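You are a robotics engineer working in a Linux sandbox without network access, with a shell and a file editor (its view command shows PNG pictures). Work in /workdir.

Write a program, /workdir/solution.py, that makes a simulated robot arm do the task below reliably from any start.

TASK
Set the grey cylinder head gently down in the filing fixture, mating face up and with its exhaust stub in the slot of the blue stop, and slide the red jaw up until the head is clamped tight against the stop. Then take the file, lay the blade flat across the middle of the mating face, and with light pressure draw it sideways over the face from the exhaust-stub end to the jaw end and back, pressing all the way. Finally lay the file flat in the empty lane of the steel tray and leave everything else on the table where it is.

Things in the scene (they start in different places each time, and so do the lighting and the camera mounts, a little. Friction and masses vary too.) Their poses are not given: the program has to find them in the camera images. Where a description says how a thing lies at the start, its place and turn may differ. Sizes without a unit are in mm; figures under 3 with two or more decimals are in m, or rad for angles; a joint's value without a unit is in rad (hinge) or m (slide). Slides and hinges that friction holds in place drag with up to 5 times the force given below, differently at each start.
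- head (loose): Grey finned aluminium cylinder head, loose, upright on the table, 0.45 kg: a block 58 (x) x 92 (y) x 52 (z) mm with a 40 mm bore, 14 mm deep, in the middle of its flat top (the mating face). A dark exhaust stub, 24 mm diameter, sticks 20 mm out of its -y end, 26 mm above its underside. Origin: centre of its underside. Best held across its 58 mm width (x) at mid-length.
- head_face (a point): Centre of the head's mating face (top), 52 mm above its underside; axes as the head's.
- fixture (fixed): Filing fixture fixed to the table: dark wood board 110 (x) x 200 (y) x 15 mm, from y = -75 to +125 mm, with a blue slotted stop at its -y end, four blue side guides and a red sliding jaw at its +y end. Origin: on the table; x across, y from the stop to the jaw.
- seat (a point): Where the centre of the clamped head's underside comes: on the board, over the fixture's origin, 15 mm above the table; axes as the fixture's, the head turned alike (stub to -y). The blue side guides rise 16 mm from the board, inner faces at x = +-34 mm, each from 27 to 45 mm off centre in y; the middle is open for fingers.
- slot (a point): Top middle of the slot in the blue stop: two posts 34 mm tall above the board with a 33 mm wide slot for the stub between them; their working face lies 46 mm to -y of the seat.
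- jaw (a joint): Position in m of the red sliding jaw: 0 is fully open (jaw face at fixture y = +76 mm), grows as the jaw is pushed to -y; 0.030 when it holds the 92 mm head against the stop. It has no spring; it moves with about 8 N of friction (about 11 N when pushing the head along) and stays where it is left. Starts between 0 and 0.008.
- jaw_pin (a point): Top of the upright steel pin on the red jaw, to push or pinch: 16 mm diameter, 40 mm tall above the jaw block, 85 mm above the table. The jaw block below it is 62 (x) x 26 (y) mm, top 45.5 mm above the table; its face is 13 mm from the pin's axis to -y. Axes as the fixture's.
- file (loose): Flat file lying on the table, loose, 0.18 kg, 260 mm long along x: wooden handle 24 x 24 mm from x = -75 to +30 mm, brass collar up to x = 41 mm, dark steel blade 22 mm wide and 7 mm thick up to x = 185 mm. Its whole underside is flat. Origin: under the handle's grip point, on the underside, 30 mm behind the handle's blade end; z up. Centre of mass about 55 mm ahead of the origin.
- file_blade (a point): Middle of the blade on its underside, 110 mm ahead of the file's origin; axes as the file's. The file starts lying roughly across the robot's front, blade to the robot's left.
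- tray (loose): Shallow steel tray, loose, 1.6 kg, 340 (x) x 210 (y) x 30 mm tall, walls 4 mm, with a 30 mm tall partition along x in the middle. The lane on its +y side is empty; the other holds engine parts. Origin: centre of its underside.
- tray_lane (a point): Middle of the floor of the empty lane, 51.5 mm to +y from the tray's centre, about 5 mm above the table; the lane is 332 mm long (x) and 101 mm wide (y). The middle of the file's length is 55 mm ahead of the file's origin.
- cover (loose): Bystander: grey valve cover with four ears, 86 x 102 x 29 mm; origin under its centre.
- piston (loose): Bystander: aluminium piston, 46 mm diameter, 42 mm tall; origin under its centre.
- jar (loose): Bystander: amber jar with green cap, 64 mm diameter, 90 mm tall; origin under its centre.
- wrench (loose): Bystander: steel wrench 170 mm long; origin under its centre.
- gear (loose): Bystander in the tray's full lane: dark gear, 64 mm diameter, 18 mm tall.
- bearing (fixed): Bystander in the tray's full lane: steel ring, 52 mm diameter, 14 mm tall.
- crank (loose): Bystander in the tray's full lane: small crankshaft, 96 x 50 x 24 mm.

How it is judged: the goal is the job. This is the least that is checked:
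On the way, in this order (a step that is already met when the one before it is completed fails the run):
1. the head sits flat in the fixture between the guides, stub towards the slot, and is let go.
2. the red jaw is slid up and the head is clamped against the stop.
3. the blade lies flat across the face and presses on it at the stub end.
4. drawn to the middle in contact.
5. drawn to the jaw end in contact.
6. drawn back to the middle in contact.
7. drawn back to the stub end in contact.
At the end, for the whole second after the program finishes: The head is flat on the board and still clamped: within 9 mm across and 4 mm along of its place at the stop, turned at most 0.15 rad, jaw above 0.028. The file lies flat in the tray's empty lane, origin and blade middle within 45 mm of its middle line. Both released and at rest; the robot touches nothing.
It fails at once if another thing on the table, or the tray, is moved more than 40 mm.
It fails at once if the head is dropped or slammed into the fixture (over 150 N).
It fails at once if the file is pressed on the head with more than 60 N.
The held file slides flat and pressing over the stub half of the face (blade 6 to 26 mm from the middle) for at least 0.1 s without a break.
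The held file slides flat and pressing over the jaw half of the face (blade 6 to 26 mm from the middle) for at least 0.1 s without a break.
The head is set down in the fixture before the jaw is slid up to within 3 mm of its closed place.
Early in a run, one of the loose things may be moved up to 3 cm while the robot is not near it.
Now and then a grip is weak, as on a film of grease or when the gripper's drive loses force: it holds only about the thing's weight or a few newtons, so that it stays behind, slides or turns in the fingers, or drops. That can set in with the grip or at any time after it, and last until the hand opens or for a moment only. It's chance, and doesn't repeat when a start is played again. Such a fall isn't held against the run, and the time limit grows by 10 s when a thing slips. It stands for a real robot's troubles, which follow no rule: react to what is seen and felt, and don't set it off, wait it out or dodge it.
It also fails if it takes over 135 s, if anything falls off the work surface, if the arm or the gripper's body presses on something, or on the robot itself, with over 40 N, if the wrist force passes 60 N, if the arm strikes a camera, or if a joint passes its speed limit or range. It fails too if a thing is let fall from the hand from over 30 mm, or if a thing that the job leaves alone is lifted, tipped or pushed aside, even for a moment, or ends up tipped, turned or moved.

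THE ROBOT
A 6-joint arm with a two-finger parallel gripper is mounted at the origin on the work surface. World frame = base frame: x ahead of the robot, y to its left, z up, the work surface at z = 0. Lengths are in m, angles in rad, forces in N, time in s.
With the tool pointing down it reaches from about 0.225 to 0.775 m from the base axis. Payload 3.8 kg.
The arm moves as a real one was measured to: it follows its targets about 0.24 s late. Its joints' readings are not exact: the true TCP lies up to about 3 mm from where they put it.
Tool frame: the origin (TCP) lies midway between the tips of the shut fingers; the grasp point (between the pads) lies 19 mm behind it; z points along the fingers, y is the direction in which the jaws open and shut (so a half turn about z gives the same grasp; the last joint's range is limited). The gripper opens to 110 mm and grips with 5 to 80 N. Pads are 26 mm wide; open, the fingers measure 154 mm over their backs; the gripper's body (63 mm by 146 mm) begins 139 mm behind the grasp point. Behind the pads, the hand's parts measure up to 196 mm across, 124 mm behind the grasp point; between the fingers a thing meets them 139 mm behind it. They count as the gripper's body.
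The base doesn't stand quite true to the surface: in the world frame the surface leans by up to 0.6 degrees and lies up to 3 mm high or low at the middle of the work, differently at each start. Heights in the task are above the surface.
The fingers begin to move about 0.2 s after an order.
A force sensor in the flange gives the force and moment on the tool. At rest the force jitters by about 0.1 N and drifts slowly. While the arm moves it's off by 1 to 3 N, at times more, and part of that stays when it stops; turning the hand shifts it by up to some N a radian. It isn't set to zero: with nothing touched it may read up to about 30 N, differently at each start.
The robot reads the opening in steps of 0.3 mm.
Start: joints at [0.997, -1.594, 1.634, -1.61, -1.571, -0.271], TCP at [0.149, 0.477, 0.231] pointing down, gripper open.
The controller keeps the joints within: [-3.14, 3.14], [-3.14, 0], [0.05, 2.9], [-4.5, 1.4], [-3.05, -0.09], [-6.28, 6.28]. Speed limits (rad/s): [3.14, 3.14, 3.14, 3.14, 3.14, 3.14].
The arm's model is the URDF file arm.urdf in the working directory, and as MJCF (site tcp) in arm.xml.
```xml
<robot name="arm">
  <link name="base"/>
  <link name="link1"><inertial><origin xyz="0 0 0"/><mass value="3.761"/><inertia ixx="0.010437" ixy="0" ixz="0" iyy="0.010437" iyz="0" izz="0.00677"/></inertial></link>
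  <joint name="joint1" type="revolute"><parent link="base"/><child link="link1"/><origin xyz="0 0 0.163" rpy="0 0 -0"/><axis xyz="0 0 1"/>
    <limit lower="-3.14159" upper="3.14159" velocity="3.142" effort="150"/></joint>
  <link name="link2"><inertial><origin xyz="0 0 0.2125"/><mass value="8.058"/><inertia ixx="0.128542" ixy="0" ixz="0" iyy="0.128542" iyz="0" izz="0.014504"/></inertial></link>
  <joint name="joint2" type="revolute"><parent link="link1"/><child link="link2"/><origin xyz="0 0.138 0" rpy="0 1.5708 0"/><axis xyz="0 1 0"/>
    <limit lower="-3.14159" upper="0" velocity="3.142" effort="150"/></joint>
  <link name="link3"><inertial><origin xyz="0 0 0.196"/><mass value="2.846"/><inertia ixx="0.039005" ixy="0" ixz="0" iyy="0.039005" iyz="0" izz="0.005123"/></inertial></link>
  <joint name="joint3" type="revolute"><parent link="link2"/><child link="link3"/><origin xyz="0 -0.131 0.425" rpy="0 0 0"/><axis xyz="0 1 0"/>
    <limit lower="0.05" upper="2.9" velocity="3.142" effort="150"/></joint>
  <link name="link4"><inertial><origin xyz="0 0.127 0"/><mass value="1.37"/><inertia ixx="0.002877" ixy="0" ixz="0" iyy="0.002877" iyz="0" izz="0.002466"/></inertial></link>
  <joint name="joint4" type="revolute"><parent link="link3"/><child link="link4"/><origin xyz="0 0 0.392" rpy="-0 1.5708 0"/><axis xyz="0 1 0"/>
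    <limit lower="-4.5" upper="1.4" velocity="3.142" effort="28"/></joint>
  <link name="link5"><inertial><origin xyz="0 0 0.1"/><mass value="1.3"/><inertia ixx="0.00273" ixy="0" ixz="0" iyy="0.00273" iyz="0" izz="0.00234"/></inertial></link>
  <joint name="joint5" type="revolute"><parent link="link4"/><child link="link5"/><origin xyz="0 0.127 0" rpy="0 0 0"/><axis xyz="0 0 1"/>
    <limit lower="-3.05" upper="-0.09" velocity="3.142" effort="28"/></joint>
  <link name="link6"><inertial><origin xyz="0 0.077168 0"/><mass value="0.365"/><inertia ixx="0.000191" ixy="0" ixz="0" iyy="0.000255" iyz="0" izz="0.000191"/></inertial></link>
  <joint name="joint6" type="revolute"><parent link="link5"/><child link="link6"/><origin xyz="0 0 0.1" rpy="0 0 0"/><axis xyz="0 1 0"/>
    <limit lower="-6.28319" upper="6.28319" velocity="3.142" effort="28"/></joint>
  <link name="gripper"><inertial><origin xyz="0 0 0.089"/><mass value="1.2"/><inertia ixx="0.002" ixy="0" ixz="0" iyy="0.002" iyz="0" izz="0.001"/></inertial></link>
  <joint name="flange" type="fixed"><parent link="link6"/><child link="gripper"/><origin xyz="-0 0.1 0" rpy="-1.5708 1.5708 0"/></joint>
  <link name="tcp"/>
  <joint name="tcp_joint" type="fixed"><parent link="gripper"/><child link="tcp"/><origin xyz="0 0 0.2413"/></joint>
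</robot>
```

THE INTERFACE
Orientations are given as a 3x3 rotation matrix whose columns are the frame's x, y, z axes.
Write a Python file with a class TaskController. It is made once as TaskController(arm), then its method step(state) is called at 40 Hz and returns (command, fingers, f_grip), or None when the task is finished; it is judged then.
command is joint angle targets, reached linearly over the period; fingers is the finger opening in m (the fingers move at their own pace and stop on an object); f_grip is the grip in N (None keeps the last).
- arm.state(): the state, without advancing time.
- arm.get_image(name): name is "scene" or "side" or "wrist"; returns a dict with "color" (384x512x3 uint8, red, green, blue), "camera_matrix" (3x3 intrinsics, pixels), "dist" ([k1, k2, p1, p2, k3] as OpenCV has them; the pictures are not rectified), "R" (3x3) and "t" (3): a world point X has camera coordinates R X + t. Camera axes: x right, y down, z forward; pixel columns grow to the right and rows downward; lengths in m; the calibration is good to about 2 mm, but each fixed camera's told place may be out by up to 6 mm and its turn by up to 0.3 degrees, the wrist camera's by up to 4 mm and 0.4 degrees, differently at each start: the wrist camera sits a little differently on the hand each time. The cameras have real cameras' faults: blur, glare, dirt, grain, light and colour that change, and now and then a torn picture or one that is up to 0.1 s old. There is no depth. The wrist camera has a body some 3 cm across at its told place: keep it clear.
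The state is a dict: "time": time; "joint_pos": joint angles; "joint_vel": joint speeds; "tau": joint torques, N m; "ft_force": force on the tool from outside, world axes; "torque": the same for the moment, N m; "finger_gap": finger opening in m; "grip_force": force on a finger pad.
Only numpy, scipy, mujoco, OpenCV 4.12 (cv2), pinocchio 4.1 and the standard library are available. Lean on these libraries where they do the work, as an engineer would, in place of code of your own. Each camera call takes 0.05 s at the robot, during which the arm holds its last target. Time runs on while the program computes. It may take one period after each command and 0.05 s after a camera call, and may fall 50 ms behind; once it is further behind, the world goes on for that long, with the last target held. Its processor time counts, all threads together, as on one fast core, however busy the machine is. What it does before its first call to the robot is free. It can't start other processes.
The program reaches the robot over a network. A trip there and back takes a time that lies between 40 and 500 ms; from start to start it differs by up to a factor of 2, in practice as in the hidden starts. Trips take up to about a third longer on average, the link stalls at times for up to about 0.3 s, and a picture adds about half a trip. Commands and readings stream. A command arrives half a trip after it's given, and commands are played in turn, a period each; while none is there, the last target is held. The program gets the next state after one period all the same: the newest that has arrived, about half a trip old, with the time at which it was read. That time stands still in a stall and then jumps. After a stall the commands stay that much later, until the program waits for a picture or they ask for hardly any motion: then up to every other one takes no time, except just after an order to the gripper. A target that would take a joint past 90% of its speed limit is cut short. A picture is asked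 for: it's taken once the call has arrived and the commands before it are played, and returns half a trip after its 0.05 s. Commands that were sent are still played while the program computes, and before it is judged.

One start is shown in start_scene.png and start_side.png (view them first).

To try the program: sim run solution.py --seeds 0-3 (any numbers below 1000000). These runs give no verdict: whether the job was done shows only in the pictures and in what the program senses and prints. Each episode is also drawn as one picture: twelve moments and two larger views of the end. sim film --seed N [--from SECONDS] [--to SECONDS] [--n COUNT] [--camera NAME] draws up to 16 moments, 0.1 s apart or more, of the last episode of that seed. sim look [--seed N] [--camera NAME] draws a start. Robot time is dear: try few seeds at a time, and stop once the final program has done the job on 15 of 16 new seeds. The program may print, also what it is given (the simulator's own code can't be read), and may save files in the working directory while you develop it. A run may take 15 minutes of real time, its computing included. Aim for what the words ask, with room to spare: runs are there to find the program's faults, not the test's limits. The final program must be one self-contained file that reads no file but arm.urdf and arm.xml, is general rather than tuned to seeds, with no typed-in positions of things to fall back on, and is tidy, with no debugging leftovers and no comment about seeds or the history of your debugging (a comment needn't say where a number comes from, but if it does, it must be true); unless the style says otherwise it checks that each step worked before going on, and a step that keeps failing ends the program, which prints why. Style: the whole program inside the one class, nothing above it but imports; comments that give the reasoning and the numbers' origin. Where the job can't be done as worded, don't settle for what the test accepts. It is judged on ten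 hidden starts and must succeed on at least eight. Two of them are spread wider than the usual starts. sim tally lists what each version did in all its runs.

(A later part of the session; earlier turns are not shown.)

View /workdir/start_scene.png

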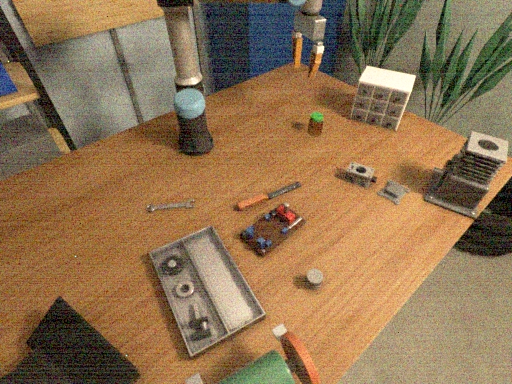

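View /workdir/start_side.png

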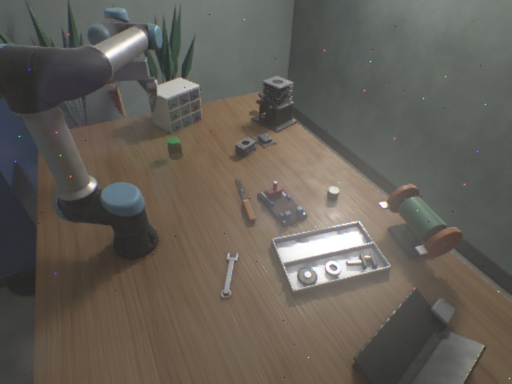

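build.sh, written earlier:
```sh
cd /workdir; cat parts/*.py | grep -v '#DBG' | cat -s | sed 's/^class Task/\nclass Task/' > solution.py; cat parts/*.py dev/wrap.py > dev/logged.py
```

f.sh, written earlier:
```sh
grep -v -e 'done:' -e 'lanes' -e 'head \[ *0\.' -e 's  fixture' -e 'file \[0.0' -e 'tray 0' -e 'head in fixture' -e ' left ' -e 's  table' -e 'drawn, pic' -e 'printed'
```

```bash
cd /workdir && cat parts/00_head.py parts/10_job.py
```

```bash
cd /workdir && cat parts/20_motion.py; cat dev/build.sh dev/f.sh
```

```bash
cd /workdir && cat parts/30_vision.py
```

```text
import cv2
import mujoco
import numpy as np
from scipy import ndimage
from scipy.spatial.transform import Rotation


class TaskController:
    """Clamps the cylinder head in the fixture, draw-files its face and puts the file away.

    The job is one generator, and each yield is one control period. The fixed cameras say roughly
    where things are, the wrist camera says exactly, and the force sensor finds the heights and the
    end of the jaw's travel. Poses are 4x4 matrices in the world frame."""

    class Setback(Exception):
        """A step did not work; the message says why."""

    PERIOD = 0.025
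    TRIES = 4
    # The table in front of the robot, as far as the arm reaches: x0, x1, y0, y1.
    SEARCH_AREA = (0.12, 0.80, -0.62, 0.62)
    ALL_YAWS = np.radians(range(0, 360, 10))
    # Fingertips and loads travel above the tallest things: the jar (90 mm) and the pin (85 mm).
    CLEAR = 0.105
    LOOK = 0.115  # fingertip height for close views
    OPEN = 0.11
    # Along the file: as near the collar as the 26 mm pads allow, to shorten the blade's lever.
    FILE_GRIP = 0.013
    # The file's sag (rad) that means a slip. Sound grips read up to 0.05; a blade left on the table
    # by the 28 mm trial lift makes 0.16.
    DROOP = 0.085
    # Light pressure: twice the force sensor's error in motion, and little for the pads to hold.
    PRESS = 6.0
    # Moments are given about a point this far behind the TCP (moment over force in test pushes).
    SENSOR = 0.341

    # How far a pose handed to the fit may be out: x, y, z, turns about x, y, z, jaw.
    ON_TABLE = (0.01, 0.01, 0.004, 0.005, 0.005, 0.2, 1e-6)
    WITH_JAW = (0.01, 0.01, 0.004, 0.005, 0.005, 0.2, 0.01)
    # The likeness above which a fit is believed. The file's teeth glint, so it scores lower.
    CONVINCING = {"head": 0.65, "file": 0.42}

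    def __init__(self, arm):
        cv2.setNumThreads(1)
        self.arm = arm
        self.model = mujoco.MjModel.from_xml_path("arm.xml")
        self.data = mujoco.MjData(self.model)
        self.shapes = self._make_shapes()
        self.camera_shift = np.zeros(3)  # true minus told place of the wrist camera, in its axes
        self.poses = {}                  # where each thing was last seen
        self.jaw, self.drag = 0.004, 8.0
        self.table, self.table_felt = 0.0, False
        self.held = None                 # name of the thing in the fingers
        self.stowed = False              # the file has been let go in the tray
        self.opening, self.grip = self.OPEN, 20.0
        self.job = None

    def step(self, state):
        self.state = state
        if self.job is None:
            self.q = np.array(state["joint_pos"])
            self.tool = self._forward(self.q)
            self.job = self._job()
        # With all put down and the hand clear, last checks must not run past the 135 s allowed.
        if self.stowed and state["time"] > 129 and self.tool[2, 3] > self.CLEAR:
            self._say("stopping: no time to finish the last checks")
            return None
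        try:
            next(self.job)
        except StopIteration:
            return None
        return self.q.copy(), self.opening, self.grip

    def _say(self, text):
        print(f"{self.state['time']:6.1f} s  {text}")

    # ------------------------------------------------------------------ the job

    def _job(self):
        steps = (("find the things", self._survey), ("measure the fixture", self._measure_fixture),
                 ("seat the head", self._seat_head), ("clamp the head", self._clamp),
                 ("file the face", self._file_face), ("put the file away", self._stow_file),
                 ("leave the head clamped", self._confirm_clamp))
        for title, action in steps:
            for attempt in range(1, self.TRIES + 1):
                try:
                    yield from action()
                    self._say(f"done: {title}")
                    break
                except self.Setback as setback:
                    self._say(f"try {attempt} to {title} failed: {setback}")
                    yield from self._recover()
            else:
                self._say(f"giving up: could not {title}")
                return

    def _recover(self):
        """Get to an empty hand above everything. A grip that has slipped is not trusted again: the
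        thing is set down at the nearest place known to be free, to be gripped afresh."""
        for action in (self._put_back, lambda: self._rise(self.LOOK)):
            try:
                yield from action()
            except self.Setback as setback:
                self._say(f"while recovering, {setback}")

    def _put_back(self):
        if not self.held:
            return
        low = self._pose(z=0.003) @ self.free_place
        if np.linalg.norm((self.tool - low)[:2, 3]) > 0.08:
            yield from self._travel(low, self.table + self.CLEAR)
        # In a light grip a crooked thing rights itself against its support without force.
        self.grip = 10.0
        yield from self._travel(low, max(self.tool[2, 3], low[2, 3]), 0.12)
        yield from self._move(low, 0.12)
        yield from self._settle()
        self.poses[self.held] = self.free_place @ self.in_hand
        yield from self._let_go()

    def _survey(self):
        """Rough poses from the two fixed cameras. They show the thin file too poorly, so that is
        left to the wrist camera."""
        yield from self._wait(0.1)
        views = [self._make_view(self.arm.get_image(name)) for name in ("scene", "side")]
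        for name, pixel, yaws in (("fixture", 0.006, range(0, 360, 10)), ("tray", 0.01, range(0, 180, 10))):
            self.poses[name], score = self._search(name, views, self.SEARCH_AREA, 0, np.radians(yaws), pixel)[0]
            self._say(f"{name} {score:.2f}")  #DBG
            if score < 0.5:
                raise self.Setback(f"the fixed cameras do not show the {name}")
        self.poses["tray"] = self._empty_lane_left(self.poses["tray"], views)
        # Seen aslant, the head is just one grey lump of several, so the best few are checked against
        # the pictures in true perspective.
        views = [self._without(view, **self.poses) for view in views]
        finds = self._search("head", views, self.SEARCH_AREA, 0, np.radians(range(0, 180, 15)), 0.004, 6)
        likeness = [np.mean([self._fit("head", view, pose, self.ON_TABLE, blurs=(2, 2, 1, 1))[2] for view in views])
                    for pose, _ in finds]
        self._say(f"head {np.round(likeness, 2)}")  #DBG
        self.poses["head"] = finds[np.argmax(likeness)][0]

    def _measure_fixture(self):
        """Two views half a turn apart. The wrist camera's mounting error shifts them in opposite
        directions, so their mean is right and half their difference is that error."""
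        yaw, fits = self._nearer(self._yaw(self.poses["fixture"]) + np.pi / 2), []
        for turn in (0, np.pi):
            view = yield from self._look_at(self._key_point("fixture"), yaw + turn)
            pose = self._search_near("fixture", view, self._key_point("fixture"), 0.06, 0.004, self.ALL_YAWS)[0][0]
            pose, jaw, likeness = self._fit("fixture", view, pose, self.WITH_JAW, self.jaw)
            self._say(f"fixture {self._fmt(pose)} jaw {jaw:.4f} {likeness:.2f}")  #DBG
            if likeness < 0.5:
                raise self.Setback("the wrist camera does not show the fixture clearly")
            self.poses["fixture"] = pose
            fits.append((pose, jaw))
        (a, jaw_a), (b, jaw_b) = fits
        error = (a - b)[:3, 3] / 2 * (1, 1, 0)
        if np.linalg.norm(error) > 0.009 or abs(self._wrap(self._yaw(a) - self._yaw(b))) > 0.03:
            raise self.Setback("the two views of the fixture disagree")
        self.camera_shift = self.camera_shift + view["R"] @ error
        self.poses["fixture"] = self._pose(*(a + b)[:3, 3] / 2, self._yaw(a + b))
        self.jaw, self.table = (jaw_a + jaw_b) / 2, self.poses["fixture"][2, 3]

    def _seat_head(self):
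        head = yield from self._locate("head")
        if np.linalg.norm((head - self.poses["fixture"])[:2, 3]) < 0.03 and (yield from self._is_seated()):
            return  # it slipped into its place on the last try
        # Fingertips 12 mm above the underside put the pads' middle just above the head's.
        grasp = self._hand((head @ (0, 0, 0.012, 1))[:3], self._nearer(self._yaw(head) + np.pi / 2))
        grasp[2, 3] = max(grasp[2, 3], self._ground_under_fingers("head", grasp, 0.076) + 0.005)
        self.opening = 0.076
        yield from self._travel(grasp, self.LOOK)
        yield from self._move(grasp, 0.2)
        # 25 N holds several times the head's weight, yet slips before the wrist is overloaded.
        yield from self._take("head", head, 0.058, 25.0, 0.022)
        seen, slide, turn = yield from self._see_head_in_hand()
        self._check_hold(slide > 0.007 or turn > 0.3)
        if turn > 0.04:  # it came along but is tilted, so it lay tilted: the hand will allow for that
            self.in_hand = seen

        # 6 mm short of the stop: the stub is well into the slot, and the jaw at least 16 mm away.
        seat = self.poses["fixture"] @ self._pose(y=0.006, z=0.015)
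        goal = seat @ np.linalg.inv(self.in_hand)
        yield from self._travel(goal, goal[2, 3] + self.CLEAR - 0.020)
        yield from self._move(self._pose(z=0.04) @ goal, 0.2)
        # So near its place, a head that has crept in the fingers is better set down, allowing for
        # the creep, than carried back.
        seen, slide, turn = yield from self._see_head_in_hand()
        if slide > 0.025 or turn > 0.3:
            raise self.Setback("the head has slipped in the fingers")
        if slide > 0.004 or turn > 0.04:
            self._say(f"the head has crept {slide * 1000:.0f} mm and {turn:.2f} rad in the fingers")
            goal = seat @ np.linalg.inv(seen)
            yield from self._travel(goal, self.tool[2, 3])
        yield from self._set_down(goal, 0.005)
        self.poses["head"] = seat
        yield from self._let_go()
        if not (yield from self._is_seated()):
            raise self.Setback("the head does not sit between the guides")

    def _is_seated(self):
        """Between the guides the head has 5 mm to either side; on one it is 8 mm or more too high."""
        across, along, up, turned = yield from self._inspect_fixture()
        return abs(across) < 0.006 and -0.003 < along < 0.030 and up < 0.007 and abs(turned) < 0.12

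    def _clamp(self):
        """Push the flat back of the jaw block with the edges of both shut fingers. That is a firmer
        contact than one finger's sloping back has with the round pin."""
        fixture = self.poses["fixture"]
        push = -fixture[:3, 1]
        # The block's back is at y = 102 mm less the jaw's position, and the fingers' edges are 13 mm
        # from the tool's axis. The tips pass 10 mm above the board.
        closed = (fixture @ (0, 0.102 - 0.030 + 0.013, 0.025, 1))[:3]
        start = self._hand(closed - (0.030 - self.jaw + 0.008) * push, self._nearer(self._yaw(fixture) + np.pi / 2))
        self.opening, self.grip = 0.0, 60.0
        yield from self._travel(start, self.LOOK)
        yield from self._move(start, 0.2)
        yield from self._tare()

        # The jaw drags with anything from 8 to 43 N and the wrist may bear 60 N, so the stop is told
        # by a rise over the drag felt on the way. The arm yields about 1 mm per 4 N and its force is
        # heard of up to a second late: near the end, speed is cut to the force there is to spare.
        recent, seen_at = [0.0] * 5, None
        for _ in range(round(30 / self.PERIOD)):
            recent = recent[1:] + [np.linalg.norm((self._load() - self.zero)[:3])]
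            force, left = np.median(recent), (closed - self._measured()) @ push
            if left > 0.007:
                self.drag = max(self.drag, force)
            tight = min(self.drag + 11, 51)
            if force > tight or left < -0.015:
                break
            if (closed - self.tool[:3, 3]) @ push + self.drag / 6500 > 0.004:
                speed = 0.012  # judged by the command, which is not late, and too small a yield
            else:
                speed = 0.003 if left > 0.004 else np.clip((54 - tight) / 8000, 0.0008, 0.003)
            fresh, seen_at = self.state["time"] != seen_at, self.state["time"]  # stand still in a stall
            yield from self._shift(push * speed * self.PERIOD * fresh)
        self._say(f"the jaw dragged with {self.drag:.0f} N and was pushed up with {force:.0f} N")
        self._say(f"left {left:.4f}")  #DBG
        yield from self._move(self._pose(*(self._measured() - self.tool[:3, 3] - 0.006 * push)) @ self.tool)
        self.jaw, self.poses["head"] = 0.030, fixture @ self._pose(z=0.015)
        if not (yield from self._is_clamped()) or force <= tight:
            self.drag = max(self.drag, min(force, 40))  # if that was only drag, push harder next time
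            raise self.Setback("the head is not tight against the stop")

    def _is_clamped(self):
        across, along, up, turned = yield from self._inspect_fixture()
        return self.jaw > 0.0285 and abs(along) < 0.0025 and abs(across) < 0.007 and up < 0.007 and abs(turned) < 0.1

    def _confirm_clamp(self):
        """Filing might have worked the jaw loose."""
        if not (yield from self._is_clamped()):
            yield from self._clamp()

    def _pick_file(self):
        file = yield from self._locate("file")
        grasp = file @ self._hand((self.FILE_GRIP, 0, 0), np.pi)  # the camera looks down on the blade
        ground = self._ground_under_fingers("file", grasp, 0.042)
        self.opening = 0.042
        yield from self._travel(grasp, self.LOOK)
        if grasp[2, 3] > ground + 0.01:  # it rests on something, with the handle in the air
            yield from self._move(grasp, 0.15)
        else:
            # The handle is only 24 mm tall and the camera knows heights to some 5 mm, so the
            # fingertips feel for the table and then grip just clear of it.
            if not (yield from self._set_down(self._at_height(grasp, ground), 0.003 if self.table_felt else 0.006)):
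                raise self.Setback("the fingertips did not find the table beside the file")
            error = self.tool[2, 3] - ground
            file = self._pose(z=error) @ file
            if not self.table_felt:
                self.table, self.table_felt = self.table + error, True
                self._say(f"table {error:.4f}")  #DBG
        yield from self._move(self._pose(z=0.0015) @ self.tool)
        # Full grip: only the pads' friction keeps the file from turning when the blade presses.
        yield from self._take("file", file, 0.024, 80.0, 0.028)
        self._check_hold(self._droop((yield from self._picture())) > self.DROOP)

    def _file_face(self):
        yield from self._pick_file()
        fixture = self.poses["fixture"]
< truncated lines 278-350 >
...f._say(f"tilt {tilt:.3f} z {z - touched:.4f}")  #DBG
        yield from self._move(tool_for(-end, z + 0.012, 0))

    def _stow_file(self):
        if self.held:
            self._check_hold(self._droop((yield from self._picture())) > self.DROOP)
        else:
            yield from self._locate("file")
            if self._is_in_lane(self.poses["file"]):
                return
            yield from self._pick_file()

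        def over_lane():
            tray = self.poses["tray"]
            lane = self._pose(*(tray @ (0, 0.0515, 0, 1))[:2], self.table + 0.005, self._nearer(self._yaw(tray)) + np.pi)
            return lane @ self._pose(x=-0.055) @ np.linalg.inv(self.in_hand)

        yield from self._travel(over_lane(), self.table + self.CLEAR)
        view = yield from self._measure_tray()
        self.free_place = goal = over_lane()
        yield from self._travel(goal, self.tool[2, 3])
        self._check_hold(self._droop(view) > self.DROOP)
        yield from self._move(self._pose(z=0.035) @ goal, 0.2)
        # The table's lean adds up to 5 mm between here and where its height was felt.
        yield from self._set_down(goal, 0.008)
        self._say(f"touch {(self.tool - goal)[2, 3]:.4f}")  #DBG
        self.poses["file"] = goal @ self.in_hand
        yield from self._let_go()
        self.stowed = True
        if not self._is_in_lane((yield from self._locate("file"))):
            raise self.Setback("the file does not lie in the lane")

    def _is_in_lane(self, file):
        """Both ends inside the 332 x 101 mm lane, allowing for the file's 24 mm width."""
        ends = np.linalg.inv(self.poses["tray"]) @ file @ np.array([[-0.075, 0, 0, 1], [0.185, 0, 0, 1]]).T
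        self._say(f"ends {ends[:3].T.round(3).tolist()}")  #DBG
        return np.all(np.abs(ends[0]) < 0.164) and np.all(np.abs(ends[1] - 0.0515) < 0.036)

    # ------------------------------------------------------------------ looking

    def _look_at(self, point, yaw, height=LOOK):
        """A wrist view of point. The camera is 70 mm off the tool's axis; with the point 45 mm off
        it on that side, it is seen from nearly straight above and clear of the fingers."""
        yield from self._rise(self.LOOK)
        self.opening = self.OPEN  # only now: lower down, opening fingers could strike a neighbour
        yield from self._move(self._at_height(self._hand(point, yaw) @ self._pose(x=0.045), height))
        yield from self._fingers(self.OPEN)
        view = yield from self._picture()
        if "file" not in self.poses:  # every view is a chance to notice it
            self._recognise("file", view, view["eye"], 0.3)
        return view

    def _locate(self, name):
        """The exact pose of the head or the file, which may have been moved or dropped since it was
        last seen. It is looked for there first, then from high up across the robot's front."""
        def close_look():
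            # With the hand turned as for the grip, the fingers stand beside the thing, not over it.
            pose = self.poses[name]
            if name == "file":
                view = yield from self._look_at((pose @ (0.055, 0, 0, 1))[:3], self._yaw(pose) + np.pi)
            else:
                view = yield from self._look_at(pose[:3, 3], self._nearer(self._yaw(pose) + np.pi / 2))
            return self._recognise(name, view, self._key_point(name), 0.09)

        if name in self.poses and (yield from close_look()):
            return self.poses[name]
        for azimuth in (None, 0.0, 0.7, -0.7):
            point = self.tool[:3, 3] if azimuth is None else 0.5 * np.array([np.cos(azimuth), np.sin(azimuth), 0])
            point = point * min(1, 0.65 / np.hypot(*point[:2]))
            view = yield from self._look_at(point, np.arctan2(point[1], point[0]) + np.pi, 0.25)
            if self._recognise(name, view, point, 0.3) and (yield from close_look()):
                return self.poses[name]
        raise self.Setback(f"the {name} is nowhere to be seen lying upright")

    def _recognise(self, name, view, point, reach):
        """Search a wrist view within reach of point. Notes the pose and returns True if one of the
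        finds fits convincingly."""
        if name == "file":
            starts = self._search_file(view, point, reach)
            if name in self.poses and reach < 0.1:  # in case a glint hides the collar
                starts.append(self.poses[name])
        else:  # only the stub and a small slot tell the head's ends apart, so both ways are fitted
            finds = self._search_near(name, view, point, reach, 0.004, self.ALL_YAWS, 3 if reach > 0.1 else 1)
            starts = [pose @ self._pose(yaw=yaw) for pose, _ in finds for yaw in (0, np.pi)]
        fits = [self._fit(name, view, self._resting(name, start, view["eye"]), self.ON_TABLE)
                for start in starts if np.hypot(*start[:2, 3]) < 0.82]
        pose, _, likeness = max(fits, key=lambda fit: fit[2] + self._slot_bonus(view, fit[0]) * (name == "head"),
                                default=(np.eye(4), 0, 0))
        self._say(f"{name} {self._fmt(pose)} {[round(f[2], 2) for f in fits]}")  #DBG
        if likeness > self.CONVINCING[name]:
            # The file is too thin for one picture to tell its height; its support does.
            self.poses[name] = self._resting(name, pose, view["eye"]) if name == "file" else pose
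        return likeness > self.CONVINCING[name]

    def _slot_bonus(self, view, head):
        """The head has a dark slot across its face, 32 mm from the middle at the end without the stub.
        It is too small to count for much in the likeness, but it is the surest sign of which end is which."""
        strip = self._top_view({**view, "P": view["P"] @ head}, (-0.008, 0.008, 0.023, 0.040), 0.052, 0.001)[0]
        strip = strip.mean((1, 2))
        return 0.3 * np.clip(1 - strip[6:13].min() / max(min(strip[:5].max(), strip[14:].max()), 1), 0, 0.5)

    def _inspect_fixture(self):
        """Measure the jaw and the head in the fixture. Returns how far the head is from its clamped
        place: across, along, up and turned. Both are taken from one picture, so its errors cancel."""
        fixture = self.poses["fixture"]
        for _ in range(2):
            view = yield from self._look_at(self._key_point("fixture"), self._nearer(self._yaw(fixture) + np.pi / 2))
            head, _, likeness = self._fit("head", view, self.poses["head"], (0.01, 0.01, 0.01, 0.005, 0.005, 0.2, 1e-6))
            seen, jaw, clearness = self._fit("fixture", self._without(view, head=head), fixture, self.WITH_JAW, self.jaw)
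            self._say(f"head in fixture {self._fmt(np.linalg.inv(seen) @ head)} {likeness:.2f} fixture {self._fmt(np.linalg.inv(fixture) @ seen)} jaw {jaw:.4f} {clearness:.2f}")  #DBG
            if likeness > 0.6 and clearness > 0.4:
                place = np.linalg.inv(seen) @ head
                self.jaw, self.poses["head"] = jaw, fixture @ place
                return *(place @ (0, 0, 0.052, 1))[:3] - (0, 0, 0.067), self._yaw(place)
        raise self.Setback("the head is not seen in the fixture")

    def _measure_tray(self):
        """The tray is loose and may have been moved since the survey. Returns the view used."""
        yaws = self._yaw(self.poses["tray"]) + np.radians(range(-18, 19, 3))
        for _ in range(2):
            view = yield from self._picture()
            clear = self._without(view, file=self.tool @ self.in_hand)
            pose = self._search_near("tray", clear, self._key_point("tray"), 0.055, 0.006, yaws)[0][0]
            pose, _, likeness = self._fit("tray", self._halved(clear), pose, self.ON_TABLE)
            self._say(f"tray {self._fmt(self.poses['tray'])} {self._fmt(pose)} {likeness:.2f}")  #DBG
            if likeness > 0.2:
                self.poses["tray"] = self._pose(*pose[:2, 3], self.table, self._yaw(pose))
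                return view
        raise self.Setback("the wrist camera does not show the tray clearly")

    def _empty_lane_left(self, tray, views):
        """The tray's pose, turned if need be so that the lane with less detail in it is at +y."""
        detail = np.zeros(2)
        for view in views:
            for i, y in enumerate((-0.0515, 0.0515)):
                lane, _ = self._top_view({**view, "P": view["P"] @ tray}, (-0.12, 0.12, y - 0.02, y + 0.02), 0.015, 0.004)
                # Walls and their shadows run along the lane, so only change along it counts.
                lane = cv2.GaussianBlur(lane.mean(2), (0, 0), 1)
                detail[i] += np.abs(lane[:, 4:] - lane[:, :-4]).mean()
        self._say(f"lanes {detail.round(1)}")  #DBG
        return tray if detail[1] < detail[0] else tray @ self._pose(yaw=np.pi)

    def _ground(self, pose, x, y, things):
        """The heights under a grid of points given in the frame pose: the table's or the things'."""
        x, y = np.meshgrid(x, y)
        points = np.c_[x.ravel(), y.ravel(), np.zeros(x.size)]
        top = np.zeros(x.size)
        for name in things:
            # Painted from straight above at 1 mm a pixel, a shape becomes a map of its heights.
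            P = np.array([[1000., 0, 0, 200], [0, 1000, 0, 200], [0, 0, 0, 1]])
            heights = self._paint(self.shapes[name], P, np.array([0, 0, 1e3]), (400, 400), self.jaw)[1]
            col, row = np.clip(self._project(P @ np.linalg.inv(self.poses[name]) @ pose, points), 0, 399).astype(int).T
            # Only the head ever stands on anything, and that is the 15 mm board.
            raised = 15 * (name == "head" and self.poses[name][2, 3] > self.table + 0.009)
            top = np.maximum(top, (heights[row, col] + raised) * (heights[row, col] > 0))
        return self.table + top.reshape(x.shape) / 1000

    def _ground_under_fingers(self, name, grasp, opening):
        y = np.outer((-1, 1), opening / 2 + np.linspace(0, 0.005, 3))
        return self._ground(grasp, np.linspace(-0.013, 0.013, 8), y, set(self.poses) - {name}).max()

    def _resting(self, name, pose, eye):
        """A thing that was dropped need not lie on the table. This moves pose along the line of sight
        until it lies on what is under it, tilted lengthwise so that its centre of mass is lowest."""
        key = np.r_[self.shapes[name]["key"], 1]
        sight, yaw = (pose @ key)[:3] - eye, self._yaw(pose)
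        # The footprints are a little small, so that a thing merely beside a wall is not put on it.
        if name == "file":
            turn, centre, length, width, things = 0, 0.055, (-0.07, 0.18), 0.006, ("fixture", "tray", "head")
        else:
            turn, centre, length, width, things = np.pi / 2, 0, (-0.04, 0.04), 0.024, ("fixture", "tray")
        x, slopes = np.linspace(*length, 84), np.linspace(-0.4, 0.4, 81)
        for _ in range(3):
            profile = self._ground(pose @ self._pose(yaw=turn), x, np.linspace(-width, width, 7), things).max(0)
            height = (profile - np.outer(slopes, x - centre)).max(1)
            slope = slopes[height.argmin()]
            pose = (self._pose(z=height.min() - slope * centre, yaw=yaw + turn)
                    @ self._twist((0, 0, 0), (0, -np.arctan(slope), 0)) @ self._pose(yaw=-turn))
            at = (pose @ key)[:3]
            pose[:3, 3] += eye + sight * (at[2] - eye[2]) / sight[2] - at
        return pose

    def _fmt(self, p):  #DBG
        return np.r_[p[:3, 3] * 1e3, np.degrees(Rotation.from_matrix(p[:3, :3]).as_euler('xyz'))].round(1).tolist()  #DBG

    # ------------------------------------------------------------------ holding

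    def _take(self, name, pose, width, grip, lift):
        """Close on the thing and lift it a little: far enough to see whether it comes along."""
        yield from self._settle()
        for _ in range(2):
            yield from self._fingers(0.0, grip)
            gap = self.state["finger_gap"]
            # The pads give: at full grip the opening reads up to 4 mm less than the thing's width.
            if -0.007 < gap - width < 0.003 and self._grip_is_firm():
                break
            self._say(f"the fingers closed on the {name} to {gap * 1000:.0f} mm with {self.state['grip_force']:.0f} N")
            yield from self._fingers(width + 0.018)
        else:
            raise self.Setback(f"no firm grip on the {name}")
        self.held, self.held_gap, self.free_place, self.stowed = name, gap, self.tool, False
        self.in_hand = np.linalg.inv(self.tool) @ pose
        yield from self._move(self._pose(z=lift) @ self.tool)

    def _grip_is_firm(self):
        return self.state["grip_force"] > 0.75 * self.grip

    def _let_go(self):
        self.held = None
        yield from self._fingers(self.held_gap + 0.018)

    def _see_head_in_hand(self):
        """The held head's pose in the tool frame, and how far it has slid and turned there. The flat
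        pads let it only slide along them and turn about the closing axis, its x."""
        for _ in range(2):  # a poor likeness may be only a bad picture
            view = yield from self._picture()
            # A fit reaches only so far, so it is also started from where a slip would leave the head.
            fits = [self._fit("head", view, self.tool @ self.in_hand @ self._pose(z=z),
                              (0.002, 0.01, 0.01, 0.2, 0.005, 0.01, 1e-6)) for z in (0, -0.015)]
            pose, _, likeness = max(fits, key=lambda fit: fit[2])
            seen = np.linalg.inv(self.tool) @ pose
            change, face = np.linalg.inv(self.in_hand) @ seen, np.array([0, 0, 0.052, 1])
            self._say(f"in hand {self._fmt(change)} {likeness:.2f}")  #DBG
            if likeness > 0.5:
                return seen, np.linalg.norm(change @ face - face), Rotation.from_matrix(change[:3, :3]).magnitude()
        raise self.Setback("the head is not seen where it was gripped")

    def _droop(self, view):
        """How far the held file has sagged, in rad. It is gripped behind its centre of mass, so a weak
        grip lets the blade sink, and the grey strip in the picture ends early. Against a grey
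        background no end shows and the answer is 0."""
        angles = np.linspace(0.7, 0, 71)
        tips = [self.tool @ self._twist((0, 0, 0), (0, a, 0)) @ self.in_hand @ (0.183, 0, 0.007, 1) for a in angles]
        pixels = np.float32(self._project(view["P"], np.array(tips)[:, :3]))
        grey = cv2.remap(self._features(cv2.blur(view["rgb"], (7, 3)))[..., 1], pixels[None], None,
                         cv2.INTER_LINEAR, borderMode=cv2.BORDER_REPLICATE)[0]
        droop = angles[np.cumsum(grey - max(np.median(grey[:15]) / 2, 0.12)).argmax()]
        self._say(f"droop {droop:.2f} {np.median(grey[:15]):.2f}")  #DBG
        return droop

    def _check_hold(self, slipped):
        if slipped:
            raise self.Setback(f"the {self.held} has slipped in the fingers")
        if not self._grip_is_firm():
            raise self.Setback(f"the grip on the {self.held} has fallen to {self.state['grip_force']:.0f} N")
```

```text
    # ------------------------------------------------------------------ motion

    def _forward(self, q):
        self.data.qpos[:] = q
        mujoco.mj_kinematics(self.model, self.data)
        T = np.eye(4)
        T[:3, :3], T[:3, 3] = self.data.site("tcp").xmat.reshape(3, 3), self.data.site("tcp").xpos
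        return T

    def _inverse(self, goal, q):
        """Newton's method from the nearby joint angles q."""
        q, J = q.copy(), np.zeros((6, 6))
        for _ in range(30):
            T = self._forward(q)
            turn = cv2.Rodrigues(goal[:3, :3] @ T[:3, :3].T)[0].ravel()
            error = np.r_[goal[:3, 3] - T[:3, 3], turn]
            if np.abs(error).max() < 2e-5:
                if np.all(np.abs(q - self.model.jnt_range.mean(1)) < np.ptp(self.model.jnt_range, 1) / 2 - 0.03):
                    return q
                break
            mujoco.mj_comPos(self.model, self.data)
            mujoco.mj_jacSite(self.model, self.data, J[:3], J[3:], self.model.site("tcp").id)
            q += np.linalg.solve(J.T @ J + 1e-5 * np.eye(6), J.T @ error)
        raise self.Setback(f"the arm cannot reach {goal[:3, 3].round(3)}")

    def _hand(self, point, yaw):
        """The tool pointing down at point, its x axis at yaw. The camera is on its -x side."""
        return self._pose(*point, yaw) @ np.diag([1., -1, -1, 1])

    @staticmethod
    def _at_height(pose, z):
        pose = pose.copy()
        pose[2, 3] = z
        return pose

    @staticmethod
    def _wrap(angle):
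        return (angle + np.pi) % (2 * np.pi) - np.pi

    def _nearer(self, yaw):
        """yaw or its opposite, whichever the hand has less far to turn to."""
        return yaw if np.cos(yaw - self._yaw(self.tool)) >= 0 else yaw + np.pi

    def _measured(self):
        return self._forward(self.state["joint_pos"])[:3, 3]

    def _command(self, tool):
        """One period with this target. Fingers that close on a held thing have lost it."""
        self.q, self.tool = self._inverse(tool, self.q), tool
        yield
        if self.held and self.state["finger_gap"] < self.held_gap - 0.008:
            name, self.held = self.held, None
            self.poses[name] = self._at_height(self._forward(self.state["joint_pos"]) @ self.in_hand, self.table)
            raise self.Setback(f"the {name} slipped out of the fingers")

    def _shift(self, offset):
        yield from self._command(self._pose(*offset) @ self.tool)

    def _wait(self, seconds):
        for _ in range(round(seconds / self.PERIOD)):
            yield from self._command(self.tool)

    def _move(self, goal, speed=0.6):
        """A straight minimum-jerk move; speed is its peak."""
        start = self.tool
        if np.allclose(start, goal, atol=1e-4):
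            return
        turn = self._wrap(self._yaw(goal) - self._yaw(start))
        # The last joint follows the base's swing and turns against the hand's yaw. Turn the short way,
        # but favour the middle of that joint's range and never leave it.
        last = self.q[5] + np.arctan2(*goal[1::-1, 3]) - np.arctan2(*start[1::-1, 3])
        turn = min((t for t in turn + 2 * np.pi * np.arange(-1, 2) if abs(last - t) < 5.9),
                   key=lambda t: abs(t) + 0.2 * abs(last - t))
        tilt = Rotation.from_matrix((self._pose(yaw=turn) @ start)[:3, :3].T @ goal[:3, :3]).as_rotvec()
        way = goal[:3, 3] - start[:3, 3]

        def between(u):
            T = self._pose(yaw=u * turn) @ start @ self._twist((0, 0, 0), u * tilt)
            T[:3, 3] = start[:3, 3] + u * way
            return T

        path = [self.q]
        for u in np.linspace(0.1, 1, 10):
            path.append(self._inverse(between(u), path[-1]))
        # Minimum jerk peaks at 1.875 times the mean speed, and at 5.77 length / time^2. Joints stay
        # under 2.5 of their 3.14 rad/s, and a load is accelerated gently.
        length, joint = np.linalg.norm(way), 10 * np.abs(np.diff(path, axis=0)).max()
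        seconds = max(1.875 * length / speed, 1.875 * joint / 2.5, np.sqrt(5.77 * joint / 6),
                      np.sqrt(5.77 * length / (1.0 if self.held else 1.8)), self.PERIOD)
        for u in np.linspace(0, 1, int(seconds / self.PERIOD) + 2)[1:]:
            yield from self._command(between(u ** 3 * (10 - 15 * u + 6 * u * u)))

    def _rise(self, height):
        if self.tool[2, 3] < height - 0.005:
            yield from self._move(self._at_height(self.tool, height))

    def _travel(self, goal, height, speed=0.6):
        """Rise to height if the hand is lower, then cross to above goal at that height."""
        yield from self._rise(height)
        yield from self._move(self._at_height(goal, height), speed)

    def _settle(self, tolerance=0.0015):
        """Wait until the readings show the arm at its target (or it plainly gets no nearer)."""
        for _ in range(60):
            if (np.linalg.norm(self._measured() - self.tool[:3, 3]) < tolerance
                    and np.abs(self.state["joint_pos"] - self.q).max() < 5 * tolerance):
                return
            yield from self._command(self.tool)

    def _load(self):
        return np.r_[self.state["ft_force"], self.state["torque"]]

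    def _mean_load(self, periods=6):
        loads = []
        for _ in range(periods):
            yield from self._command(self.tool)
            loads.append(self._load())
        return np.mean(loads, 0)

    def _tare(self):
        """The sensor's zero moves whenever the arm does, so it is taken just before each touch."""
        yield from self._settle(0.0006)
        self.zero = yield from self._mean_load()

    def _set_down(self, goal, doubt, force=2.5):
        """Go down to goal, whose height is uncertain by doubt, and end just touching. Returns whether
        a touch was felt. The command never runs more than 2 mm ahead of where the arm was last seen,
        so whatever the link's delay, a contact (measured at 10 N/mm) stays near 20 N at worst."""
        yield from self._move(self._pose(z=doubt) @ goal, 0.2 if self.held is None else 0.08)
        yield from self._tare()
        recent = [0.0] * 3
        for _ in range(round(15 / self.PERIOD)):
            if np.median(recent) > force:
                yield from self._command(self._at_height(self.tool, self._measured()[2]))
                return True
            if self.tool[2, 3] < goal[2, 3] - doubt - 0.003:
                break
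            room = 0.002 - (self._measured()[2] - self.tool[2, 3])
            yield from self._shift((0, 0, -np.clip(room, 0, 0.004 * self.PERIOD)))
            recent = recent[1:] + [(self._load() - self.zero)[2]]
        return False

    def _fingers(self, opening, grip=None):
        """Order an opening and wait until the fingers have got there or have stopped on something."""
        self.opening, self.grip = opening, grip or self.grip
        first, since, last = self.state["finger_gap"], self.state["time"], self.state["finger_gap"]
        for _ in range(100):
            yield from self._command(self.tool)
            gap = self.state["finger_gap"]
            if abs(gap - last) > 0.0005:
                since, last = self.state["time"], gap
            if abs(gap - opening) < 0.002 or (abs(gap - first) > 0.003 and self.state["time"] - since > 0.2):
                return

    def _picture(self):
        """A wrist view. It is taken a trip after the readings that show the arm nearly there, which
        leaves time for the last millimetre and for a stale frame."""
        yield from self._settle()
        gap = self.state["finger_gap"]
        image = self.arm.get_image("wrist")
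        return self._make_view(image, gap)

cd /workdir; cat parts/*.py | grep -v '#DBG' | cat -s | sed 's/^class Task/\nclass Task/' > solution.py; cat parts/*.py dev/wrap.py > dev/logged.py
grep -v -e 'done:' -e 'lanes' -e 'head \[ *0\.' -e 's  fixture' -e 'file \[0.0' -e 'tray 0' -e 'head in fixture' -e ' left ' -e 's  table' -e 'drawn, pic' -e 'printed'
```

```text
    # ------------------------------------------------------------------ shapes

    # Colours as the wrist camera shows them beside a table of colour WOOD. They only have to be
    # near: the fit estimates every face's colour afresh in each picture.
    WOOD = np.array([184., 122., 85.])
    COLOURS = {"alu": (168, 145, 135), "black": (50, 42, 40), "hole": (75, 62, 58),
               "board": (112, 72, 58), "blue": (88, 108, 160), "red": (195, 75, 70),
               "rail": (205, 188, 178), "pin": (205, 188, 178), "blade": (105, 90, 85),
               "brass": (215, 155, 68), "handle": (205, 128, 90), "floor": (165, 145, 137),
               "rim": (185, 168, 160), "parts": (118, 104, 98)}

    def _make_shapes(self):
        """Each thing as upright prisms, in mm. Sizes are the task's, except the guides' width, the
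        posts' outline, the rails, the marks on the head's face and the patch that stands for the
        tray's engine parts, which were read off rectified wrist pictures."""
        def box(x0, x1, y0, y1, z0, z1, colour):
            (x0, x1), (y0, y1) = sorted((x0, x1)), sorted((y0, y1))
            return np.array([(x0, y0), (x1, y0), (x1, y1), (x0, y1)], float), z0, z1, colour

        def disc(x, y, r, z0, z1, colour):
            a = np.linspace(0, 2 * np.pi, 16, endpoint=False)
            return np.c_[x + r * np.cos(a), y + r * np.sin(a)], z0, z1, colour

        head = [box(-29, 29, -46, 46, 0, 52, "alu"), box(-11, 11, -66, -46, 18, 34, "black"),
                disc(0, 0, 20, 52, 52, "black"), box(-11, 11, 29.5, 34.5, 52, 52, "hole")]
        fixture = [box(-55, 55, -75, 125, 0, 15, "board"), box(-31, 31, 76, 102, 15, 45.5, "red"),
                   disc(0, 89, 8, 45.5, 85, "pin")]
        tray = [box(-170, 170, -105, 105, 0, 5, "floor"), box(-166, 166, -2, 2, 5, 30, "rim"),
                box(-135, 135, -76, -27, 5, 5, "parts")]
        for s in (-1, 1):
            head += [disc(21 * s, y, 3.7, 52, 52, "hole") for y in (-37.5, 37.5)]
            fixture += [box(34 * s, 46 * s, y, y + 18, 15, 31, "blue") for y in (-45, 27)]
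            fixture += [box(16.5 * s, 39 * s, -66, -46, 15, 49, "blue"),
                        box(32 * s, 41 * s, 56, 120, 15, 23, "rail")]
            tray += [box(-170, 170, 101 * s, 105 * s, 5, 30, "rim"),
                     box(166 * s, 170 * s, -101, 101, 5, 30, "rim")]
        file = [box(-75, 30, -12, 12, 0, 24, "handle"), box(30, 41, -12, 12, 0, 24, "brass"),
                box(41, 185, -11, 11, 0, 7, "blade")]
        # With each goes its key point: the middle of its plainest pattern (the file's collar).
        return {"head": self._mesh(head, (0, 0, 52)), "fixture": self._mesh(fixture, (0, 25, 33)),
                "file": self._mesh(file, (35.5, 0, 24)), "tray": self._mesh(tray, (0, 0, 26))}

    def _mesh(self, prisms, key):
        """Cut the prisms into layers. Seen from above, a higher layer always hides a lower one, so
        painting the faces in this order needs no depth buffer."""
        faces, labels = [], {}
        levels = sorted({z for p in prisms for z in p[1:3]})
        for low, high in zip(levels, levels[1:]):
            for outline, z0, z1, colour in prisms:
                if z0 <= low and high <= z1:
                    for a, b in zip(outline, np.roll(outline, -1, 0)):
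                        normal = np.array([b[1] - a[1], a[0] - b[0], 0])
                        side = round(np.arctan2(normal[1], normal[0]) / (np.pi / 2)) % 4
                        faces.append((np.array([(*a, low), (*b, low), (*b, high), (*a, high)]),
                                      normal, (colour, side)))
            faces += [(np.c_[outline, np.full(len(outline), high)], (0, 0, 1), (colour, "top"))
                      for outline, _, z1, colour in prisms if z1 == high]
        label = [labels.setdefault(kind, len(labels) + 1) for _, _, kind in faces]
        sizes = [len(f[0]) for f in faces]
        on_jaw = [kind[0] in ("red", "pin") for _, _, kind in faces]
        palette = [np.multiply(self.COLOURS[c], 1 if side == "top" else 0.65) for c, side in labels]
        return {"points": np.vstack([f[0] for f in faces]) / 1000, "start": np.cumsum([0] + sizes),
                "normal": np.array([f[1] for f in faces], float), "label": label,
                "height": [f[0][:, 2].mean() for f in faces], "on_jaw": np.repeat(on_jaw, sizes),
                "jaw_label": np.array([False] + [c in ("red", "pin") for c, _ in labels]),
                "glints": np.array([False] + [c == "blade" for c, _ in labels]),
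                "palette": np.float32([self.WOOD] + palette), "key": np.divide(key, 1000)}

    # ------------------------------------------------------------------ vision

    def _make_view(self, image, gap=None):
        """An undistorted, white-balanced picture with its projection and its usable pixels.
        gap is the finger opening, given for the wrist camera only."""
        K, R, t = image["camera_matrix"], image["R"], image["t"]
        rgb, valid = image["color"], np.ones(image["color"].shape[:2], np.uint8)
        if gap is None:
            rgb = cv2.undistort(cv2.medianBlur(rgb, 3), K, np.asarray(image["dist"]))
        else:
            # The hand's outline in the wrist picture, in pixels and with a margin: its body, then
            # each finger from tip to root. The nearer root moves further with the opening.
            valid[285:] = 0
            for s in (-1, 1):
                tip, root = 277 + s * 460 * gap, 295 + s * 1010 * gap
                finger = [(tip - 6 * s, 196), (tip + 10 * s, 196), (root + 85 * s, 250),
                          (root + 135 * s, 255), (root + 150 * s, 290), (root - 20 * s, 290),
                          (tip - 9 * s, 230)]
                cv2.fillPoly(valid, [np.int32(finger)], 0)
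            t = t - self.camera_shift
        view = {"P": K @ np.c_[R, t], "R": R, "eye": -R.T @ t, "valid": valid, "rgb": np.float32(rgb)}
        table, seen = self._top_view(view, self.SEARCH_AREA, 0, 0.01)
        table = table[seen]
        warmth = table[:, 0] - table[:, 2]
        view["rgb"] *= self.WOOD / np.median(table[warmth > 0.6 * np.percentile(warmth, 75)], 0)
        return view

    def _without(self, view, **things):
        """The view with the given things (name=pose) blanked out."""
        valid = view["valid"].copy()
        for name, pose in things.items():
            hull = cv2.convexHull(np.int32(self._project(view["P"] @ pose, self.shapes[name]["points"])))
            cv2.fillConvexPoly(valid, hull, 0)
            cv2.polylines(valid, [hull], True, 0, 5)
        return {**view, "valid": valid}

    @staticmethod
    def _halved(view):
        """The view at half its size: quicker for a big thing, and the fit reaches twice as far."""
        return {**view, "P": np.diag([0.5, 0.5, 1]) @ view["P"], "rgb": cv2.pyrDown(view["rgb"]),
                "valid": view["valid"][::2, ::2].copy()}

    @staticmethod
    def _project(P, points):
        h = points @ P[:, :3].T + P[:, 3]
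        return h[:, :2] / h[:, 2:]

    @staticmethod
    def _top_view(view, area, z, pixel):
        """The picture as it falls on the level z within area (x0, x1, y0, y1); columns run along x."""
        x0, x1, y0, y1 = area
        H = view["P"] @ np.array([[pixel, 0, x0], [0, pixel, y0], [0, 0, z], [0, 0, 1]])
        size = round((x1 - x0) / pixel) + 1, round((y1 - y0) / pixel) + 1
        rgb, valid = (cv2.warpPerspective(view[k], H, size, flags=cv2.INTER_LINEAR | cv2.WARP_INVERSE_MAP)
                      for k in ("rgb", "valid"))
        return rgb, valid > 0

    def _paint(self, shape, P, eye, size, jaw=0.0):
        """Face labels and heights (mm) of a shape; P and eye are in the shape's frame."""
        points = shape["points"] - np.outer(shape["on_jaw"], (0, jaw, 0))
        corners = np.int32(np.round(16 * self._project(P, points)))
        start = shape["start"]
        label, height = np.zeros((2, size[1], size[0]), np.uint8)
        for i in np.flatnonzero(np.sum(shape["normal"] * (eye - points[start[:-1]]), 1) > 0):
            face = corners[start[i]:start[i + 1]]
            cv2.fillConvexPoly(label, face, shape["label"][i], shift=4)
            cv2.fillConvexPoly(height, face, shape["height"][i], shift=4)
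        return label, height

    def _features(self, rgb):
        """Brightness, blueness and redness against the table's. Logarithms keep shadows out of the
        last two, and brightness counts half because shadows do change it."""
        mix = np.float32([[0.17, 0.17, 0.17], [-1, 0, 1], [1, -1.4, 0.4]])
        return cv2.transform(np.log(np.float32((rgb + 15) / (self.WOOD + 15))), mix)

    def _search(self, name, views, area, z, yaws, pixel, count=1):
        """Rough poses of a thing standing at level z with its key point in area, best first: its
        picture from above, turned to each yaw, is slid over the views' mean top view."""
        shape = self.shapes[name]
        middle = shape["key"] * (1, 1, 0)
        half = int((np.hypot(*(shape["points"] - middle)[:, :2].T).max() + 0.02) / pixel)
        padded = np.add(area, half * pixel * np.array([-1, 1, -1, 1]))
        tops = [self._top_view(v, padded, z + shape["key"][2], pixel) for v in views]
        total = sum(self._features(cv2.GaussianBlur(rgb, (0, 0), 0.6)) * seen[..., None] for rgb, seen in tops)
        top = np.float32(total / np.maximum(sum(seen.astype(int) for _, seen in tops), 1)[..., None])

        n, fine = 2 * half + 1, 3 / pixel
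        P = np.array([[fine, 0, 0, 0], [0, fine, 0, 0], [0, 0, 0, 1.]])
        P[:2, 3] = 3 * half + 1 - fine * middle[:2]
        label, _ = self._paint(shape, P, np.array([*middle[:2], 1e3]), (3 * n, 3 * n))
        pattern = cv2.resize(self._features(shape["palette"][label]), (n, n), interpolation=cv2.INTER_AREA)
        pattern = cv2.GaussianBlur(pattern, (0, 0), 0.8)
        # An 18 mm rim of bare table belongs to the pattern.
        rim = cv2.distanceTransform(np.uint8(label == 0), cv2.DIST_L2, 3) < 0.018 * fine
        mask = np.float32(rim[1::3, 1::3])
        energy, known = np.sum(top * top, 2), np.float32(np.any([seen for _, seen in tops], 0))
        scores = []
        for yaw in yaws:
            turn = cv2.getRotationMatrix2D((half, half), -np.degrees(yaw), 1)
            t, m = cv2.warpAffine(pattern, turn, (n, n)), cv2.warpAffine(mask, turn, (n, n))
            # Correlation about the table's colour, which is zero here, over the pixels that are seen.
            # The floors in the divisor keep faint grain and mostly hidden places from scoring.
            own = np.sum(t * t, 2) * m
            match, there, shown = (cv2.matchTemplate(a, b, cv2.TM_CCORR)
                                   for a, b in ((top, t * m[..., None]), (energy, m), (known, own)))
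            scores.append(match / np.sqrt((there + 0.1 * own.sum()) * np.maximum(shown, 0.5 * own.sum())))
        scores, found, r = np.array(scores), [], int(0.05 / pixel)
        for _ in range(count):
            k, row, col = np.unravel_index(scores.argmax(), scores.shape)
            pose = self._pose(area[0] + col * pixel, area[2] + row * pixel, z, yaws[k])
            found.append((pose @ self._pose(*-middle), scores[k, row, col]))
            scores[:, max(row - r, 0):row + r, max(col - r, 0):col + r] = -1
        return found

    def _search_near(self, name, view, point, reach, pixel, yaws, count=1):
        x, y = point[:2]
        return self._search(name, [view], (x - reach, x + reach, y - reach, y + reach), self.table, yaws, pixel, count)

    def _search_file(self, view, point, reach):
        """Rough poses of the file near point, best first. Its handle is the table's colour and its
        blade the tray's, so no one pattern suits every place it may lie. Its collar, though, is the
        only yellow spot with grey on one side and wood on the other."""
        pixel, corner = 0.002, point[:2] - reach - 0.16
        (x0, y0), (x1, y1) = corner, point[:2] + reach + 0.16
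        rgb, seen = self._top_view(view, (x0, x1, y0, y1), self.table + 0.024, pixel)
        red, green, blue = np.log((cv2.GaussianBlur(rgb, (0, 0), 1.2) + 15) / (self.WOOD + 15)).transpose(2, 0, 1)
        seen = cv2.erode(np.uint8(seen), np.ones((5, 5), np.uint8))
        grey = np.minimum(blue - red, 0.5) * seen  # the fixture's blue must not outdo the blade
        yellow = cv2.GaussianBlur((1.9 * green - blue - 0.9 * red) * seen, (0, 0), 1.2)
        # Brass stands out from what is 2 cm around it; a broad tint does not.
        yellow -= np.maximum(cv2.GaussianBlur(yellow, (0, 0), 10), 0)
        peaks = np.argwhere((yellow == cv2.dilate(yellow, np.ones((15, 15), np.uint8))) & (yellow > 0.05))
        peaks = [p for p in peaks if np.abs(corner + pixel * p[::-1] - point[:2]).max() < reach]

        yaws, finds = np.radians(range(0, 360, 3)), []
        for row, col in sorted(peaks, key=lambda p: -yellow[tuple(p)])[:12]:
            def along(start, stop):
                """For each yaw, the mean greyness between two distances from the spot; nan if hidden."""
                d = np.linspace(start, stop, 30) / pixel
                at = np.int32(row + np.outer(np.sin(yaws), d)), np.int32(col + np.outer(np.cos(yaws), d))
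                count = seen[at].sum(1)
                return np.where(count > 8, grey[at].sum(1) / np.maximum(count, 1), np.nan)

            # The blade is grey all along; its far end may be out of sight.
            blade = np.minimum(along(0.012, 0.05), np.fmin(along(0.012, 0.09), along(0.09, 0.135)))
            contrast = ndimage.gaussian_filter1d(np.nan_to_num(blade - np.abs(along(-0.1, -0.01))), 1, mode="wrap")
            for k in np.flatnonzero((contrast == ndimage.maximum_filter1d(contrast, 9, mode="wrap")) & (contrast > 0.1)):
                pose = self._pose(*(corner + pixel * np.array([col, row])), self.table, yaws[k]) @ self._pose(x=-0.0355)
                finds.append((pose, min(yellow[row, col], 0.2) * contrast[k]))
        return [pose for pose, _ in sorted(finds, key=lambda find: -find[1])[:4]]

    def _key_point(self, name):
        return (self.poses[name] @ np.r_[self.shapes[name]["key"], 1])[:3]

    def _fit(self, name, view, pose, spread, jaw=0.0, blurs=(3, 3, 2, 2, 2, 1, 1, 1, 1, 1)):
        """Refine a pose by painting the thing and matching the painting to the picture (Gauss-Newton,
        from coarse to fine). spread is how far the given pose may be out: shifts along and turns
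        about the thing's own axes, then the jaw.
        Returns the pose, the jaw's position and a likeness between -1 and 1."""
        shape, S = self.shapes[name], 3  # painted S times finer, for smooth edges
        outline = self._project(view["P"] @ pose, shape["points"])
        x0, y0 = np.maximum(outline.min(0) - 16, 0).astype(int)
        x1, y1 = np.minimum(outline.max(0) + 16, view["valid"].shape[::-1]).astype(int)
        valid = view["valid"]
        if min(x1 - x0, y1 - y0) < 20 or not valid[y0:y1, x0:x1].any():
            return pose, jaw, 0.0
        rgb, valid = view["rgb"][y0:y1, x0:x1], np.float32(valid[y0:y1, x0:x1])
        size = x1 - x0, y1 - y0
        crop = np.array([[1, 0, -x0], [0, 1, -y0], [0, 0, 1.]]) @ view["P"]
        zoom = np.array([[S, 0, (S - 1) / 2], [0, S, (S - 1) / 2], [0, 0, 1]])
        colour_axes = np.float32([[0.25, 0.25, 0.25], [-0.7, 0, 0.7], [0.5, -1, 0.5]])
        palette, moved, prior = shape["palette"].copy(), np.zeros(7), np.diag(np.power(spread, -2.0))

        def blur(a, sigma):
            return cv2.GaussianBlur(a, (0, 0), sigma)

        def local_mean(a, weight, sigma):
            return blur(a * weight[..., None], sigma) / (blur(weight, sigma)[..., None] + 1e-6)

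        def grow(a, r):
            return cv2.dilate(a, np.ones((2 * r + 1, 2 * r + 1), np.uint8))

        def painting(colours):
            # The lens blurs light, which is about the square of the pixel values.
            light = np.float32(colours ** 2)
            light[0] = 0
            light = cv2.resize(light.take(fine, 0), size, interpolation=cv2.INTER_AREA)
            return np.sqrt(blur(light + (1 - cover[..., None]) * behind ** 2, 0.9))

        for sigma in blurs:
            P, eye = crop @ pose, (np.linalg.inv(pose) @ np.r_[view["eye"], 1])[:3]
            fine, height = self._paint(shape, zoom @ P, eye, (S * size[0], S * size[1]), jaw)
            label, height = fine[1::S, 1::S], np.ascontiguousarray(height[1::S, 1::S])
            cover = cv2.resize(np.float32(fine > 0), size, interpolation=cv2.INTER_AREA)
            inside = np.uint8(label > 0)
            # What lies behind the thing is continued inwards from just outside its outline.
            behind = local_mean(rgb, (1 - grow(inside, sigma + 1)) * valid + 1e-4, sigma + 2)
            if sigma < 3:
                error, count = rgb - painting(palette), np.bincount(label.ravel(), valid.ravel(), len(palette))
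                for c in range(3):
                    palette[:, c] += np.bincount(label.ravel(), (error[..., c] * valid).ravel(), len(palette)) / (count + 10)
                palette = np.maximum(palette, 5)
            model = painting(palette)
            # Only detail counts: broad differences are shadow and glare.
            error = cv2.transform(rgb - model, colour_axes)
            error = local_mean(error, valid, 0.7 * sigma) - local_mean(error, valid, 3 * sigma + 1)
            model = blur(cv2.transform(model, colour_axes), 0.7 * sigma)
            rows, cols = np.nonzero(grow(inside, sigma + 1) * valid)
            if len(rows) < 100:
                return pose, jaw, 0.0
            slope = np.stack([cv2.Sobel(model, -1, *d, scale=1 / 8)[rows, cols] for d in ((1, 0), (0, 1))], 2)
            error = error[rows, cols]

            # How each pixel's point of the thing would move in the picture with the seven unknowns.
            pixels = np.c_[cols, rows, np.ones(len(rows))]
            ray = pixels @ np.linalg.inv(P[:, :3]).T
            depth = (grow(height, sigma)[rows, cols] / 1000 - eye[2]) / ray[:, 2]
            point = eye + depth[:, None] * ray
            shift = (P[:2, :3] - pixels[:, :2, None] * P[2, :3]) / depth[:, None, None]
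            on_jaw = grow(np.uint8(shape["jaw_label"][label]), sigma + 1)[rows, cols]
            flow = np.dstack([shift, np.cross(point[:, None], shift), -shift[:, :, 1] * on_jaw[:, None]])
            J = (-slope @ flow).reshape(-1, 7)
            # Cauchy weights. Neighbouring errors are far from independent, hence the large divisor.
            weight = np.repeat(1 / (1 + np.sum(error ** 2, 1) / 10 ** 2), 3) / (40 * sigma) ** 2
            step = np.linalg.solve(J.T * weight @ J + prior, J.T @ (weight * error.ravel()) - prior @ moved)
            moved += step
            pose, jaw = pose @ self._twist(step[:3], step[3:6]), jaw + step[6]

        # The likeness is judged in the known colours, except that the blade may glint to any brightness.
        known = shape["palette"]
        known = np.where(shape["glints"][:, None], known * (palette.sum(1) / known.sum(1))[:, None], known)
        a, b = (cv2.transform(local_mean(im, valid, 1.2) - local_mean(im, valid, 6), colour_axes)[rows, cols]
                for im in (rgb, painting(known)))
        return pose, jaw, float(np.sum(a * b) / np.sqrt(np.sum(a * a) * np.sum(b * b) + 1e-9))

    @staticmethod
    def _twist(shift, turn):
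        T = np.eye(4)
        T[:3, :3], T[:3, 3] = Rotation.from_rotvec(turn).as_matrix(), shift
        return T

    def _pose(self, x=0.0, y=0.0, z=0.0, yaw=0.0):
        return self._twist((x, y, z), (0, 0, yaw))

    @staticmethod
    def _yaw(pose):
        return np.arctan2(pose[1, 0], pose[0, 0])
```

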